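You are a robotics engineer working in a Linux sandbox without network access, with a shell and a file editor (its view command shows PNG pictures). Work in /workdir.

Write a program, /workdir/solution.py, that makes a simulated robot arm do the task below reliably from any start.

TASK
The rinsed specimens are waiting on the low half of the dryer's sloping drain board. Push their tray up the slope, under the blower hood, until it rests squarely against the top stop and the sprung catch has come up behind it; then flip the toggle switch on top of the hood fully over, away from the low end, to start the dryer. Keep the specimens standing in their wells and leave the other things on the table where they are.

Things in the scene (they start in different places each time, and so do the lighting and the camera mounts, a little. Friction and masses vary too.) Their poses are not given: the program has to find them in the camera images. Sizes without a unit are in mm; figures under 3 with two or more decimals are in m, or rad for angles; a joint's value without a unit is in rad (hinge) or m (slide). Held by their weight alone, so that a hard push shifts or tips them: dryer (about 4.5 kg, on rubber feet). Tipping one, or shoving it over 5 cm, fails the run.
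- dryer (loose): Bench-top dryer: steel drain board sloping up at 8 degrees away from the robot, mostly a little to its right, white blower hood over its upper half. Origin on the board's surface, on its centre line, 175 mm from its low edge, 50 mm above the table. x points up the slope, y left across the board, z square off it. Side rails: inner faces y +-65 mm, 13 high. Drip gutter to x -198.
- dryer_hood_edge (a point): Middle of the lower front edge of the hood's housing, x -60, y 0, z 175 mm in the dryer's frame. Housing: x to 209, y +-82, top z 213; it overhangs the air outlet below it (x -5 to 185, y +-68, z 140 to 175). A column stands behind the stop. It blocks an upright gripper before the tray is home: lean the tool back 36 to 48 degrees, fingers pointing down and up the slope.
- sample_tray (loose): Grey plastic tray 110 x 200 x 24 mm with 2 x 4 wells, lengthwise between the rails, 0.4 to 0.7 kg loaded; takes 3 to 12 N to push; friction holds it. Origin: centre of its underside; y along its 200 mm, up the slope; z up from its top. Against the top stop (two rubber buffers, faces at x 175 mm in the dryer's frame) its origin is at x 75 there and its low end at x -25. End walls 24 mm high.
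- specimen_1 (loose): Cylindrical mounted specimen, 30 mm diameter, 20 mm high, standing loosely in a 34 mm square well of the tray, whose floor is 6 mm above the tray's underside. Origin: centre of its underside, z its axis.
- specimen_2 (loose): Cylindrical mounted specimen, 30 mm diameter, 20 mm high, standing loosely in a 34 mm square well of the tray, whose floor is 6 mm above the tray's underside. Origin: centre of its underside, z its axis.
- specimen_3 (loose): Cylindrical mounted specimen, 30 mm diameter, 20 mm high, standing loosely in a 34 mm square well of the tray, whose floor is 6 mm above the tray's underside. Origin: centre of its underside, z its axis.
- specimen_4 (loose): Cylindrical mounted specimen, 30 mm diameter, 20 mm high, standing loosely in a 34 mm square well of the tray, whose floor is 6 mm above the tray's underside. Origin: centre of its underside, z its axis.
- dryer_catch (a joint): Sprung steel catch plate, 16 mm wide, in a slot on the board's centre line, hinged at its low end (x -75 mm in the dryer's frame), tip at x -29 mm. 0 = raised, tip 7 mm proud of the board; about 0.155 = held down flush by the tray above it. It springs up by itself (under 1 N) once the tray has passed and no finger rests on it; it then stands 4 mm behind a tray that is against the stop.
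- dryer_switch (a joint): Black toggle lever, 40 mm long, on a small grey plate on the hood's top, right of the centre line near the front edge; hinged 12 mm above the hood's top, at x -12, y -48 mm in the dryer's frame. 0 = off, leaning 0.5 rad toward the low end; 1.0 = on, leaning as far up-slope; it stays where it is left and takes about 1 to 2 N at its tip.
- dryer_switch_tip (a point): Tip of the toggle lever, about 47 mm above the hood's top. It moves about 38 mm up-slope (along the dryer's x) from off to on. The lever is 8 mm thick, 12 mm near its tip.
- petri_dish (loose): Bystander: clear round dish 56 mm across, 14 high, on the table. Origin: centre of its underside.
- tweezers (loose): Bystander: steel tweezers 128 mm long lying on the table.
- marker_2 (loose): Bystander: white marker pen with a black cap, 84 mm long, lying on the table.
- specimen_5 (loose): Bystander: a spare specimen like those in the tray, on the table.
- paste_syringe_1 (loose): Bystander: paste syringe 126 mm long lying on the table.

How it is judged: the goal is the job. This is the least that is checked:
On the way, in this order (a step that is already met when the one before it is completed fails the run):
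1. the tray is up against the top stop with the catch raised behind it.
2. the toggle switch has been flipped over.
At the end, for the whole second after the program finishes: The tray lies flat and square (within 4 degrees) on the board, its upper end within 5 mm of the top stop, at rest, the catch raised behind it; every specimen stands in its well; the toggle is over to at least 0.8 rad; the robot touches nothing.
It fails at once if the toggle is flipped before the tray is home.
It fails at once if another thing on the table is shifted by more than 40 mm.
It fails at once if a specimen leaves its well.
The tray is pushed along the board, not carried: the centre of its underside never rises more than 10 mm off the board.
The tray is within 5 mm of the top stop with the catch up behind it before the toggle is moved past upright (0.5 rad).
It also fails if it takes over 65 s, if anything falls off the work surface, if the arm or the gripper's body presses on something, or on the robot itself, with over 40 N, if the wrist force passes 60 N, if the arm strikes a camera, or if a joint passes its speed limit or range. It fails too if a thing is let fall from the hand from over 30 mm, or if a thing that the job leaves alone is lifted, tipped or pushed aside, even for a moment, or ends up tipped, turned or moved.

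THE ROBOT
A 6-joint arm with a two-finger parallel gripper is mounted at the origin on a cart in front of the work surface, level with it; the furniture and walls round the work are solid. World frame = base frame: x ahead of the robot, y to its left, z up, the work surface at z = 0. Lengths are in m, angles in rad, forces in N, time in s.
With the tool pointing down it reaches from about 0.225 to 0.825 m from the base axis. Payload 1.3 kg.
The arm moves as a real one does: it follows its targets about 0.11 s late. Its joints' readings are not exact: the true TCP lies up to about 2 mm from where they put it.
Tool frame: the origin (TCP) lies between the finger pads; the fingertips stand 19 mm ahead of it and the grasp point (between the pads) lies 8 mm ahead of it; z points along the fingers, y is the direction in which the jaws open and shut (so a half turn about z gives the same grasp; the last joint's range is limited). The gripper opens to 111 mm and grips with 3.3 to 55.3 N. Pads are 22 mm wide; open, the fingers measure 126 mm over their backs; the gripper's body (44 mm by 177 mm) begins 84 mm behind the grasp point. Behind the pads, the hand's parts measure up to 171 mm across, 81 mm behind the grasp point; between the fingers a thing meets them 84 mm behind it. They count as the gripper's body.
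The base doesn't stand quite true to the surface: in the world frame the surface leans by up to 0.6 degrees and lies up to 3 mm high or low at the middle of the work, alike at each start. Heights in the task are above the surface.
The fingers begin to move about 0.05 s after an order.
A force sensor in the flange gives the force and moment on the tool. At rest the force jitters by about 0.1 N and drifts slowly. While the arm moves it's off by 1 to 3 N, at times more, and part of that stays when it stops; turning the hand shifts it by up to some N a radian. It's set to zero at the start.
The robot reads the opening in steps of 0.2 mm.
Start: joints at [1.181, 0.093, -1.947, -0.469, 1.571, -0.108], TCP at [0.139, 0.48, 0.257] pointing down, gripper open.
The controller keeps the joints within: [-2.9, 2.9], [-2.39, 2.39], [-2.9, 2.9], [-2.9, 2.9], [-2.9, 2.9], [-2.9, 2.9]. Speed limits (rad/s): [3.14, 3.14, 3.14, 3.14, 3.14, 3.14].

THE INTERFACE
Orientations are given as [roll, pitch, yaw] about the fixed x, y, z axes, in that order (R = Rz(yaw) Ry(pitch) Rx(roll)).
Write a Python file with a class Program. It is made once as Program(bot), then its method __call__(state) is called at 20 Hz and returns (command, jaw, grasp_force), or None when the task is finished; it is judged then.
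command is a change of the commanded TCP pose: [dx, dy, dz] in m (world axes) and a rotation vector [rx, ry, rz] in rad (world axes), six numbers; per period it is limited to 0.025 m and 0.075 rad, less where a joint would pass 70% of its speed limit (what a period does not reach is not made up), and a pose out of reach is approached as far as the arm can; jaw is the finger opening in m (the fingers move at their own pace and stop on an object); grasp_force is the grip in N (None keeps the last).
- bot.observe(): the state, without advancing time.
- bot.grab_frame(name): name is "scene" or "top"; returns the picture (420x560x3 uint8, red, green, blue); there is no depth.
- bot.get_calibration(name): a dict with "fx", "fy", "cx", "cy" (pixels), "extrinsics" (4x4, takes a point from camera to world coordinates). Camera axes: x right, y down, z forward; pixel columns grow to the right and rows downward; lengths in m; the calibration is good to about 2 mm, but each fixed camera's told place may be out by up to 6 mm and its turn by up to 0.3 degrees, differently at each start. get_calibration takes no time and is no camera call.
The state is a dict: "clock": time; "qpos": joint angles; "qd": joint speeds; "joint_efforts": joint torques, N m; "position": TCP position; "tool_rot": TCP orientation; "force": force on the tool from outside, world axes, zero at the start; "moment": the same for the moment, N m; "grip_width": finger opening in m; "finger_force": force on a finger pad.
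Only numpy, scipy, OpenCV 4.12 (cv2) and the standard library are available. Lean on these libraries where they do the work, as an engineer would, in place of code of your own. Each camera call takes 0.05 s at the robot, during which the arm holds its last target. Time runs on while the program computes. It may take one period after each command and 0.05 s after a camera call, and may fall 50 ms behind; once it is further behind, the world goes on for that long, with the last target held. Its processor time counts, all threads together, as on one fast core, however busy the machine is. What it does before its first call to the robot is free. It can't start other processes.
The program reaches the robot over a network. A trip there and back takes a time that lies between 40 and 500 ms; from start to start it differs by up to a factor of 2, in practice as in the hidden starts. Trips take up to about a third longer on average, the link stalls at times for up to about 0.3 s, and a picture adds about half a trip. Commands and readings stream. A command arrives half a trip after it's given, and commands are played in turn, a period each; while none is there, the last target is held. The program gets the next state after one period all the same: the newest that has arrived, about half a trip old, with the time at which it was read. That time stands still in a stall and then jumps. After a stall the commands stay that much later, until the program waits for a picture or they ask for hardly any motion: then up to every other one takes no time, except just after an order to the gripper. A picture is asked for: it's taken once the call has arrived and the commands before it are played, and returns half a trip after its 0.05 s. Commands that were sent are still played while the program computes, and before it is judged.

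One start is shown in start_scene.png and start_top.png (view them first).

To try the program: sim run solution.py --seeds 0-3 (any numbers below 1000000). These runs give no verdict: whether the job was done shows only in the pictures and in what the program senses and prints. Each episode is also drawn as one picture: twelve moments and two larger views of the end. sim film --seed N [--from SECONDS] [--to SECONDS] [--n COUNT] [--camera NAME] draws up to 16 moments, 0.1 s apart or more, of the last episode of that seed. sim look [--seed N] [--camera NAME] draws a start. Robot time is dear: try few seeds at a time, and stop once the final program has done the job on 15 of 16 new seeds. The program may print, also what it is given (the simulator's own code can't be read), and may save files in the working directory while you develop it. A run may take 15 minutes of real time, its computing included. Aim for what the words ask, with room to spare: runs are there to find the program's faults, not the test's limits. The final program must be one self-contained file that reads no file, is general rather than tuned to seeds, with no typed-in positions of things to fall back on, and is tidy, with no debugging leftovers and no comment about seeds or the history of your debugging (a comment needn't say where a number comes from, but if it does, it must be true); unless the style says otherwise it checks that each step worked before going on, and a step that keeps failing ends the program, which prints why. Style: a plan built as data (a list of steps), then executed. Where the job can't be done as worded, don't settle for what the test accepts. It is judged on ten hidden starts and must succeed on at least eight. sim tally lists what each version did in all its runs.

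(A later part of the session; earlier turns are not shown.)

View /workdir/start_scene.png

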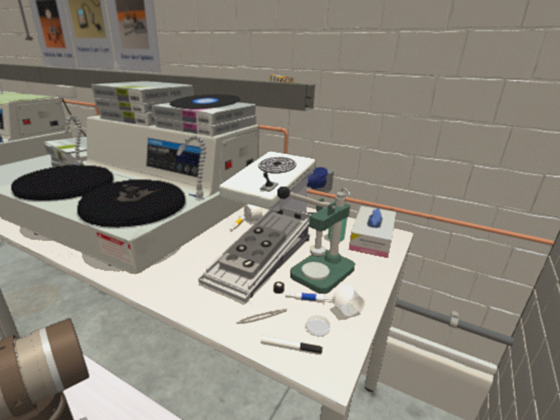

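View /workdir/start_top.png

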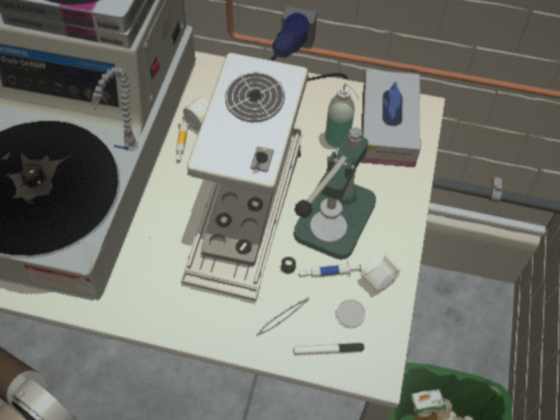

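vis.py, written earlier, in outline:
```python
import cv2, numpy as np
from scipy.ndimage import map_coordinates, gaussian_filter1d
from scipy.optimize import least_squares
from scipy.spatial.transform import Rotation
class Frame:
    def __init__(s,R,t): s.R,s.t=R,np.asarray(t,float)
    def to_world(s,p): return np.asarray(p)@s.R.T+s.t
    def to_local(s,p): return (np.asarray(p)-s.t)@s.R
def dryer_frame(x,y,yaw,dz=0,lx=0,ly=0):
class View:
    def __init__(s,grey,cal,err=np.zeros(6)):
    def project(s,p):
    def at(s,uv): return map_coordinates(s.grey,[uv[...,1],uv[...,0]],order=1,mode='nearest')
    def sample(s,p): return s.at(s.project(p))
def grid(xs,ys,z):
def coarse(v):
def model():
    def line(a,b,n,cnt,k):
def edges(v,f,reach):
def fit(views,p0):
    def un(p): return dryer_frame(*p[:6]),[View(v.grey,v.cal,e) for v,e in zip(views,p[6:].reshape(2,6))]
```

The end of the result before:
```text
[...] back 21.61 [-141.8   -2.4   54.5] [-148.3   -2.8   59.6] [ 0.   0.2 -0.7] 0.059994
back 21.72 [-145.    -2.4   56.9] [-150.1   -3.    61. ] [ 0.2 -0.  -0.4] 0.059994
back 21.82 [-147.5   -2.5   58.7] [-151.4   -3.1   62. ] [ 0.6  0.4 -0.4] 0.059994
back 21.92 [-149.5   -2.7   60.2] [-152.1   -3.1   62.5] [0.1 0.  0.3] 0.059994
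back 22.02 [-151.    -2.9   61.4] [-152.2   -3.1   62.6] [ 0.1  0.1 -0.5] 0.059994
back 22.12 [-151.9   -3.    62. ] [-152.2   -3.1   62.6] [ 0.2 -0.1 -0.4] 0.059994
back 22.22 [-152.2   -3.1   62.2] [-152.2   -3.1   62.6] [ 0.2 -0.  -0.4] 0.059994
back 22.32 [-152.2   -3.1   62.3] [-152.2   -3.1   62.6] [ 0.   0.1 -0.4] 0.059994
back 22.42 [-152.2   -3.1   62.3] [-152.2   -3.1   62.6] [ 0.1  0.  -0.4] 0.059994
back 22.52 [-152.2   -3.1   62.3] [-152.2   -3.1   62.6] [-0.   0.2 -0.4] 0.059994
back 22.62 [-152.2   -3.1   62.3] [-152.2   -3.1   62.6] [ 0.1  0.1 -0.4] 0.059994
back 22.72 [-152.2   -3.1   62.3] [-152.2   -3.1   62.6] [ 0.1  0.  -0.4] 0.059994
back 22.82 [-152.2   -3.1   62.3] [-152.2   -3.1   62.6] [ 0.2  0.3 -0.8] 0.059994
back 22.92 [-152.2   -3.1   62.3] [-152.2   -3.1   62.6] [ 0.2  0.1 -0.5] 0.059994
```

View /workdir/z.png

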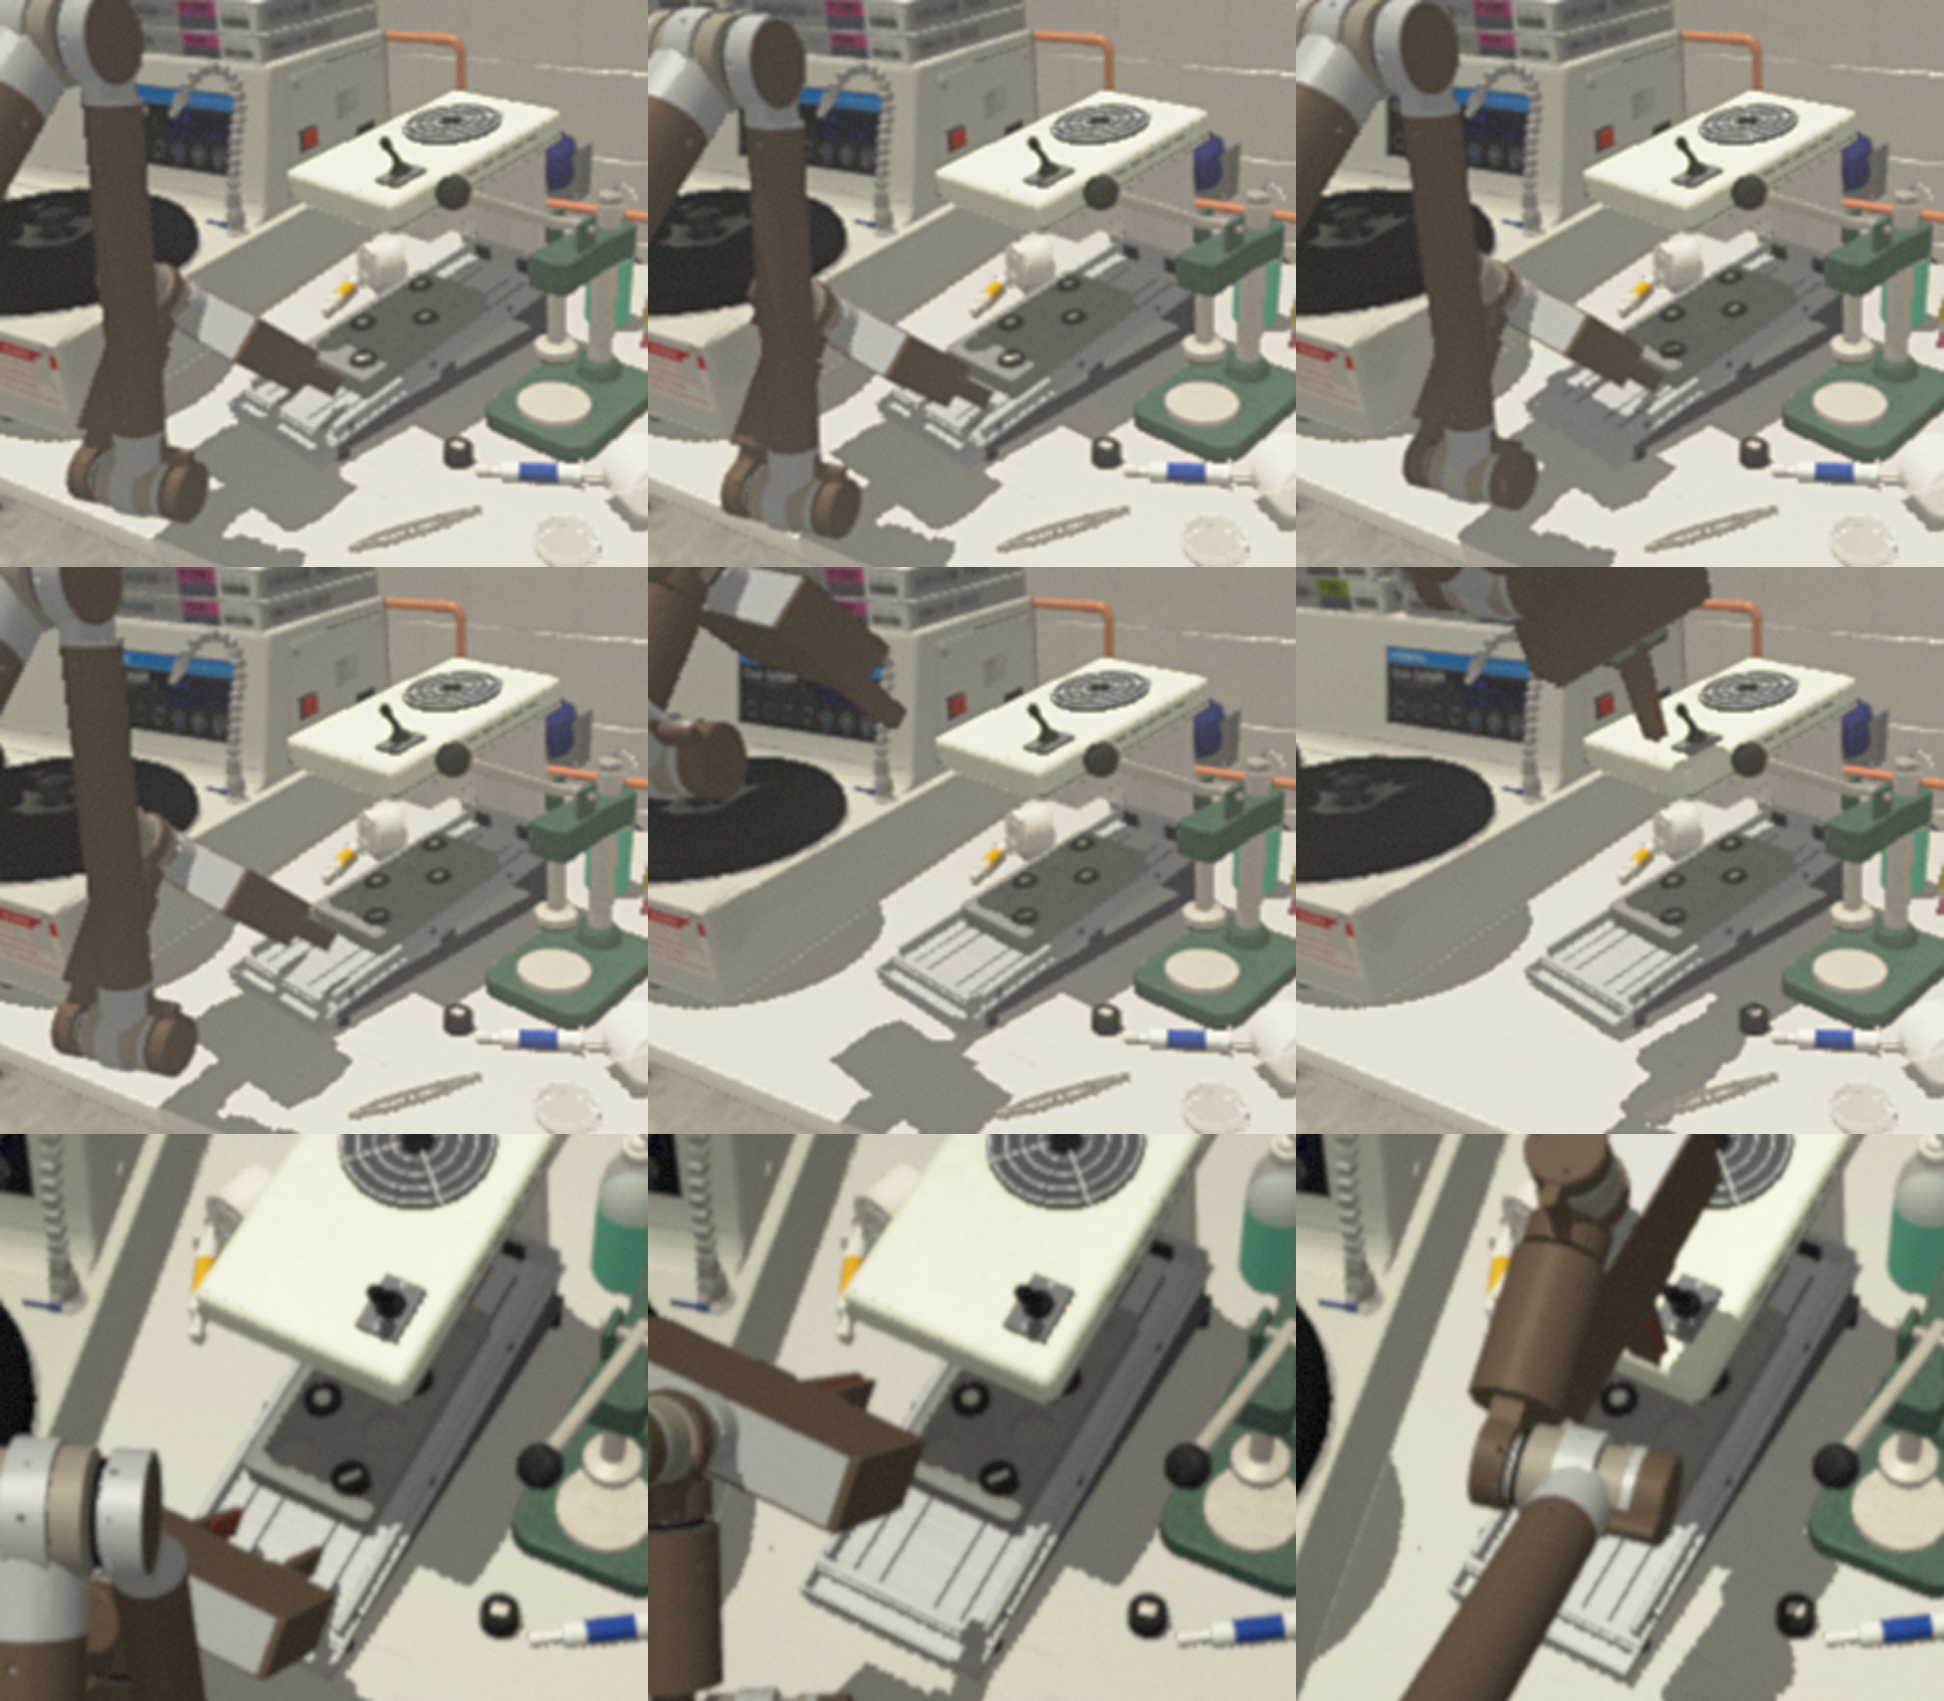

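```bash
cd /workdir; cat > l2.py <<'E'
from vis import *
import pickle,glob
np.set_printoptions(precision=1,suppress=True,linewidth=200)
log,pics,p=pickle.load(open(sorted(glob.glob('data/e_*'))[-1],'rb'))
f=dryer_frame(*p[:6]);q0=None
for i,(t,s,c) in enumerate(log):
    k=s['clock']
    if k>10 and q0 is None:q0=s['qpos']
    if (1.2<k<1.7 or 10<k<11 or 13.6<k<14.5 or 15.5<k<16.2 or 17.1<k<17.8 or 20.1<k<22.2) and (i%2==0 or k<2): print(t,'%.2f'%k,(s['qpos']-(q0 if q0 is not None else log[0][1]['qpos']))*1e3,s['joint_efforts'],s['force']@f.R,(s['moment']*10))
E
python3 l2.py
```

```text
a 1.23 [0.  0.  0.5 0.  0.1 0.1] [ -0.5 -11.3  11.8  -1.9   0.    0. ] [ 0.1 -0.1 -0.3] [0. 0. 0.]
a 1.28 [ 0.1 -0.   0.6 -0.   0.1  0. ] [ -2.3 -15.6  10.9  -2.9  -0.1   0.1] [ 0.1 -0.1  0.1] [-0.   0.   0.1]
a 1.33 [-0.  -0.4  0.2 -1.7 -0.6  0.1] [ -1.8 -18.3   8.9  -3.3  -0.1   0.1] [-0.6  0.2 -0.6] [ 0.1  0.1 -0.1]
a 1.38 [-1.8 -3.8 -0.  -6.  -0.6  1.4] [ -3.  -18.2   6.5  -3.4  -0.3   0.1] [-1.5  0.9 -0.9] [ 0.2  1.1 -0. ]
a 1.43 [ -7.7 -10.5  -1.4 -14.5  -4.3   3.2] [ -1.8 -16.2   5.2  -2.9  -0.1   0.1] [0.2 0.1 0.5] [ 0.4  0.  -0.1]
a 1.48 [-15.  -18.7  -7.3 -21.5  -6.4   5.4] [ -2.  -15.9   5.4  -2.9  -0.1   0.1] [-0.2  0.7  0.9] [0.2 0.1 0.1]
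a 1.53 [-23.7 -27.2 -16.4 -28.4  -8.    7.9] [ -2.2 -16.5   6.   -3.2  -0.2   0.1] [-1.2  0.5  0. ] [-0.1  0.4  0. ]
a 1.58 [-34.3 -36.6 -26.6 -37.3 -10.6  10.8] [ -1.9 -16.5   6.   -3.2  -0.1   0.1] [-0.1  0.9  0.4] [-0.1  0.1 -0. ]
a 1.63 [-46.2 -47.1 -37.3 -47.7 -12.8  14. ] [ -2.  -16.    5.9  -3.2  -0.2   0.1] [0.3 0.3 1.1] [-0.1  0.3  0.1]
a 1.68 [-59.4 -58.1 -48.6 -58.7 -15.2  17.4] [ -2.  -15.7   5.9  -3.2  -0.2   0.1] [-0.3  0.2  0.3] [-0.1  0.3 -0.1]
probe 10.08 [ 0.  0. -0.  0.  0. -0.] [-1.6 -7.8  2.7 -2.9 -0.  -0.1] [ 6.5 -6.2  4.9] [-0.4  1.9 -2.2]
probe 10.56 [ 0.1 -0.   0.   0.   0.   0. ] [-1.6 -7.8  2.6 -2.9 -0.  -0.1] [ 6.4 -6.3  5.1] [-0.5  1.8 -2.3]
probe 10.66 [-0.   0.1  0.  -0.1 -0.  -0. ] [-1.6 -7.5  2.9 -3.  -0.  -0.1] [ 6.9 -6.4  5.1] [-0.5  1.7 -2.3]
probe 10.75 [ 0.1  1.8  0.2 -0.5  0.  -0. ] [-1.7 -8.   2.8 -3.  -0.  -0.1] [ 6.1 -6.5  5. ] [-0.5  2.1 -2.1]
probe 10.85 [ 0.   3.5  1.4 -1.7  0.  -0. ] [-1.8 -7.8  2.7 -3.  -0.  -0.2] [ 6.3 -6.4  4.8] [-0.4  2.  -2.3]
probe 10.96 [ 0.1  5.3  2.2 -2.9  0.2 -0.4] [-1.9 -7.8  2.7 -3.  -0.  -0.1] [ 6.6 -6.2  4.6] [-0.6  2.  -2.2]
probe 13.66 [ -2.   48.6  20.7 -28.2   1.5  -1.6] [-1.7 -8.   2.4 -3.  -0.  -0.1] [ 6.6 -6.6  4.7] [-0.6  2.  -2.3]
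probe 13.76 [ -2.   50.1  21.4 -29.4   1.3  -1.7] [-1.8 -7.9  2.4 -2.9 -0.  -0.2] [ 6.4 -6.4  5. ] [-0.8  1.8 -2.2]
probe 13.86 [ -1.9  51.4  22.  -30.9   1.   -2.9] [-1.9 -7.6  2.5 -2.8  0.  -0.1] [ 5.7 -6.5  6. ] [-0.9  1.7 -2.6]
probe 13.96 [ -1.4  52.7  22.6 -32.4  -0.2  -4.5] [-2.1 -7.3  2.6 -2.5  0.1  0. ] [ 5.  -6.7  7.5] [-1.5  1.3 -3. ]
probe 14.06 [ -0.6  54.   23.2 -34.   -2.1  -4.4] [-1.8 -6.9  2.6 -2.2  0.1  0.1] [ 4.7 -6.4  8.3] [-1.7  1.1 -3. ]
probe 14.16 [  2.   55.5  24.4 -34.8  -8.7  -3.4] [-1.8 -6.6  2.3 -2.   0.1  0.1] [ 5.2 -6.6  8.7] [-1.9 -0.2 -2.7]
probe 14.26 [  1.4  56.7  24.8 -36.9  -7.4  -4.1] [-1.6 -6.   2.7 -1.5  0.3  0.1] [ 3.7 -7.5 11. ] [-2.7 -0.1 -3.7]
probe 14.36 [  1.   57.1  24.7 -37.8  -6.5  -4.4] [-2.  -5.8  2.7 -1.4  0.3  0.1] [ 3.2 -7.2 11.5] [-2.7 -0.1 -3.6]
probe 14.46 [  0.9  57.1  24.7 -37.8  -6.3  -4.4] [-2.1 -5.8  2.7 -1.4  0.3  0.1] [ 3.3 -7.2 11.6] [-2.7 -0.1 -3.7]
up 15.53 [  0.9  57.1  24.7 -37.8  -6.3  -4.4] [-2.2 -5.8  2.7 -1.4  0.3  0.1] [ 3.1 -7.1 11.6] [-2.6 -0.2 -3.6]
up 15.63 [  0.9  57.1  24.7 -37.8  -6.3  -4.4] [-2.2 -6.2  2.6 -1.4  0.3  0.1] [ 3.2 -7.1 11.6] [-2.6 -0.1 -3.7]
up 15.73 [  0.9  57.1  24.7 -37.9  -6.1  -4.5] [-2.4 -9.6  2.1 -0.8  0.3  0.1] [ 3.1 -7.2 11.7] [-2.8  0.  -3.7]
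up 15.83 [  0.7  57.1  24.7 -37.7  -5.7  -4.6] [ -2.2 -15.6   0.9   0.1   0.3   0.1] [ 2.9 -7.1 12.5] [-2.9 -0.4 -4.1]
up 15.93 [  0.4  55.7  24.6 -34.7  -5.   -4.3] [ -2.4 -17.5  -0.3   0.3   0.4   0.1] [ 2.  -7.2 13.6] [-3.4 -0.1 -4.3]
up 16.02 [ -0.2  52.8  23.9 -29.7  -3.5  -3.9] [ -2.2 -18.1  -0.4   0.1   0.4   0.1] [ 2.6 -7.6 12.4] [-3.1  0.5 -4.4]
up 16.12 [ -0.8  50.6  23.1 -26.1  -1.8  -3.5] [ -2.  -18.4  -0.6  -0.1   0.3   0.1] [ 3.4 -7.1 11.1] [-3.   0.4 -4. ]
push 17.13 [ -1.1  50.1  23.  -25.1  -1.2  -3.3] [ -2.5 -19.1  -0.1  -0.    0.3   0.1] [ 3.3 -7.  11.5] [-3.   0.1 -3.9]
push 17.23 [ -1.9  48.5  22.7 -21.9   0.7  -3.3] [ -2.6 -17.9   3.    0.2   0.3  -0.1] [ 1.6 -7.2 13.2] [-2.4  1.1 -3.9]
push 17.33 [ -2.8  46.   22.9 -16.4   2.5  -3.9] [ -3.6 -17.5   5.1   0.4   0.3  -0.1] [-3.2 -7.7 15.7] [-2.3  6.  -5.1]
push 17.43 [ -3.7  43.6  24.4 -10.3   4.1  -7.6] [ -4.3 -17.2   6.8   0.6   0.2  -0.1] [-7.4 -9.1 17.9] [-2.5 10.5 -5.8]
push 17.53 [-5.5 41.4 29.3 -3.4  6.3 -9.3] [ -4.3 -17.1   6.6   0.6   0.2  -0.1] [-7.3 -8.5 17.3] [-2.3 10.5 -5.5]
push 17.63 [ -7.5  39.4  35.1   3.8   8.6 -11.2] [ -4.4 -17.1   6.6   0.6   0.2  -0.1] [-7.2 -7.8 17.5] [-2.  10.2 -5.3]
push 17.73 [ -9.5  37.7  40.5  10.3  10.5 -12. ] [ -4.5 -17.1   6.6   0.5   0.2  -0.1] [-7.9 -7.8 18. ] [-1.5 10.3 -5.3]
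back 20.12 [-31.7  20.9 103.7  85.   27.2 -16. ] [ -6.1 -17.3   8.7   0.6   0.2  -0.2] [-11.8  -6.9  20.2] [-1.5 15.9 -7.5]
back 20.22 [-31.6  20.9 103.7  85.   27.2 -16. ] [ -5.9 -17.8   8.3   0.5   0.2  -0.2] [-11.7  -6.9  20.1] [-1.5 16.  -7.5]
back 20.32 [-31.7  20.5 103.7  85.8  27.3 -15.9] [ -5.4 -17.6   6.8   0.    0.2  -0.2] [-11.6  -7.   19.9] [-1.4 16.2 -7.6]
back 20.42 [-31.9  18.9 103.9  89.2  27.6 -15.9] [ -4.5 -18.2   4.   -0.9   0.   -0.1] [-10.1  -7.   18.1] [-1.2 15.6 -7.3]
back 20.52 [-33.   17.5 103.6  90.5  30.2 -16.1] [ -3.3 -19.7   1.9  -1.8  -0.1   0. ] [-3.6 -6.6 12.9] [-1.  10.2 -5.5]
back 20.62 [-34.3  15.6 100.9  89.6  34.9 -16.4] [ -1.9 -21.    0.1  -2.5  -0.1   0.1] [ 4.7 -6.4  7.1] [-1.5  2.7 -3.3]
back 20.72 [-34.8  11.8  93.3  87.9  36.3 -29. ] [ -1.2 -23.   -0.2  -3.2  -0.3   0.1] [ 6.6 -6.4  3.4] [-0.5  2.1 -2.1]
back 20.82 [-34.8   3.7  81.8  80.8  31.2 -24.6] [  0.3 -22.   -0.3  -3.   -0.3   0.1] [ 6.4 -6.5  4.3] [-0.6  2.  -2.1]
back 20.91 [-34.9  -4.   70.6  74.9  27.3 -22.1] [  1.8 -21.9  -0.3  -3.   -0.3   0.1] [ 6.5 -6.4  3.7] [-0.5  2.  -2.2]
back 21.02 [-34.2 -12.5  57.   67.8  23.1 -19.4] [  1.8 -21.7  -0.4  -3.   -0.3   0.1] [ 6.5 -6.1  4.5] [-0.7  1.9 -2.1]
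back 21.12 [-32.4 -19.6  44.3  61.2  19.6 -17. ] [  1.8 -21.6  -0.4  -3.   -0.3   0.1] [ 6.9 -6.   4.2] [-0.5  2.1 -2.4]
back 21.22 [-29.3 -26.1  31.8  54.6  16.2 -14.6] [  1.8 -21.5  -0.4  -3.   -0.3   0.1] [ 7.6 -6.4  4.8] [-0.5  2.  -2.3]
back 21.31 [-24.9 -31.7  20.4  48.8  12.9 -12.4] [  2.  -21.4  -0.5  -3.   -0.3   0.1] [ 6.2 -6.5  4.1] [-0.8  2.1 -2.3]
back 21.42 [-17.6 -38.    7.4  42.1  10.1  -9.9] [  1.6 -21.2  -0.5  -3.   -0.3   0.1] [ 6.7 -5.7  4.7] [-0.6  1.8 -2.2]
back 21.52 [-12.3 -43.4  -4.   36.3   7.1  -7.7] [  1.6 -21.1  -0.5  -3.   -0.3   0.1] [ 6.5 -6.4  4.3] [-0.4  1.9 -2.3]
back 21.61 [ -8.3 -48.1 -13.6  31.3   4.5  -5.7] [  1.7 -21.   -0.6  -3.   -0.3   0.1] [ 6.5 -6.1  4.1] [-0.5  2.  -2.2]
back 21.72 [ -4.5 -53.  -24.   26.2   1.8  -3.6] [  1.6 -20.9  -0.6  -3.   -0.3   0.1] [ 6.8 -6.2  4.4] [-0.6  2.  -2.2]
back 21.82 [ -1.7 -56.9 -32.2  22.   -0.4  -1.9] [  1.7 -20.8  -0.6  -3.   -0.3   0.1] [ 7.1 -5.8  4.5] [-0.5  2.  -2.1]
back 21.92 [  0.5 -60.1 -38.9  18.7  -2.2  -0.5] [  1.6 -20.7  -0.6  -3.   -0.3   0.1] [ 6.7 -6.2  5.1] [-0.5  1.9 -2.2]
back 22.02 [  2.  -62.5 -43.9  16.3  -3.5   0.5] [  1.6 -20.6  -0.6  -3.   -0.3   0.1] [ 6.6 -6.1  4.4] [-0.5  2.2 -2.3]
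back 22.12 [  2.9 -64.  -46.9  14.8  -4.4   1.2] [  1.7 -20.6  -0.6  -3.   -0.3   0.1] [ 6.8 -6.3  4.5] [-0.5  2.1 -2.2]
```

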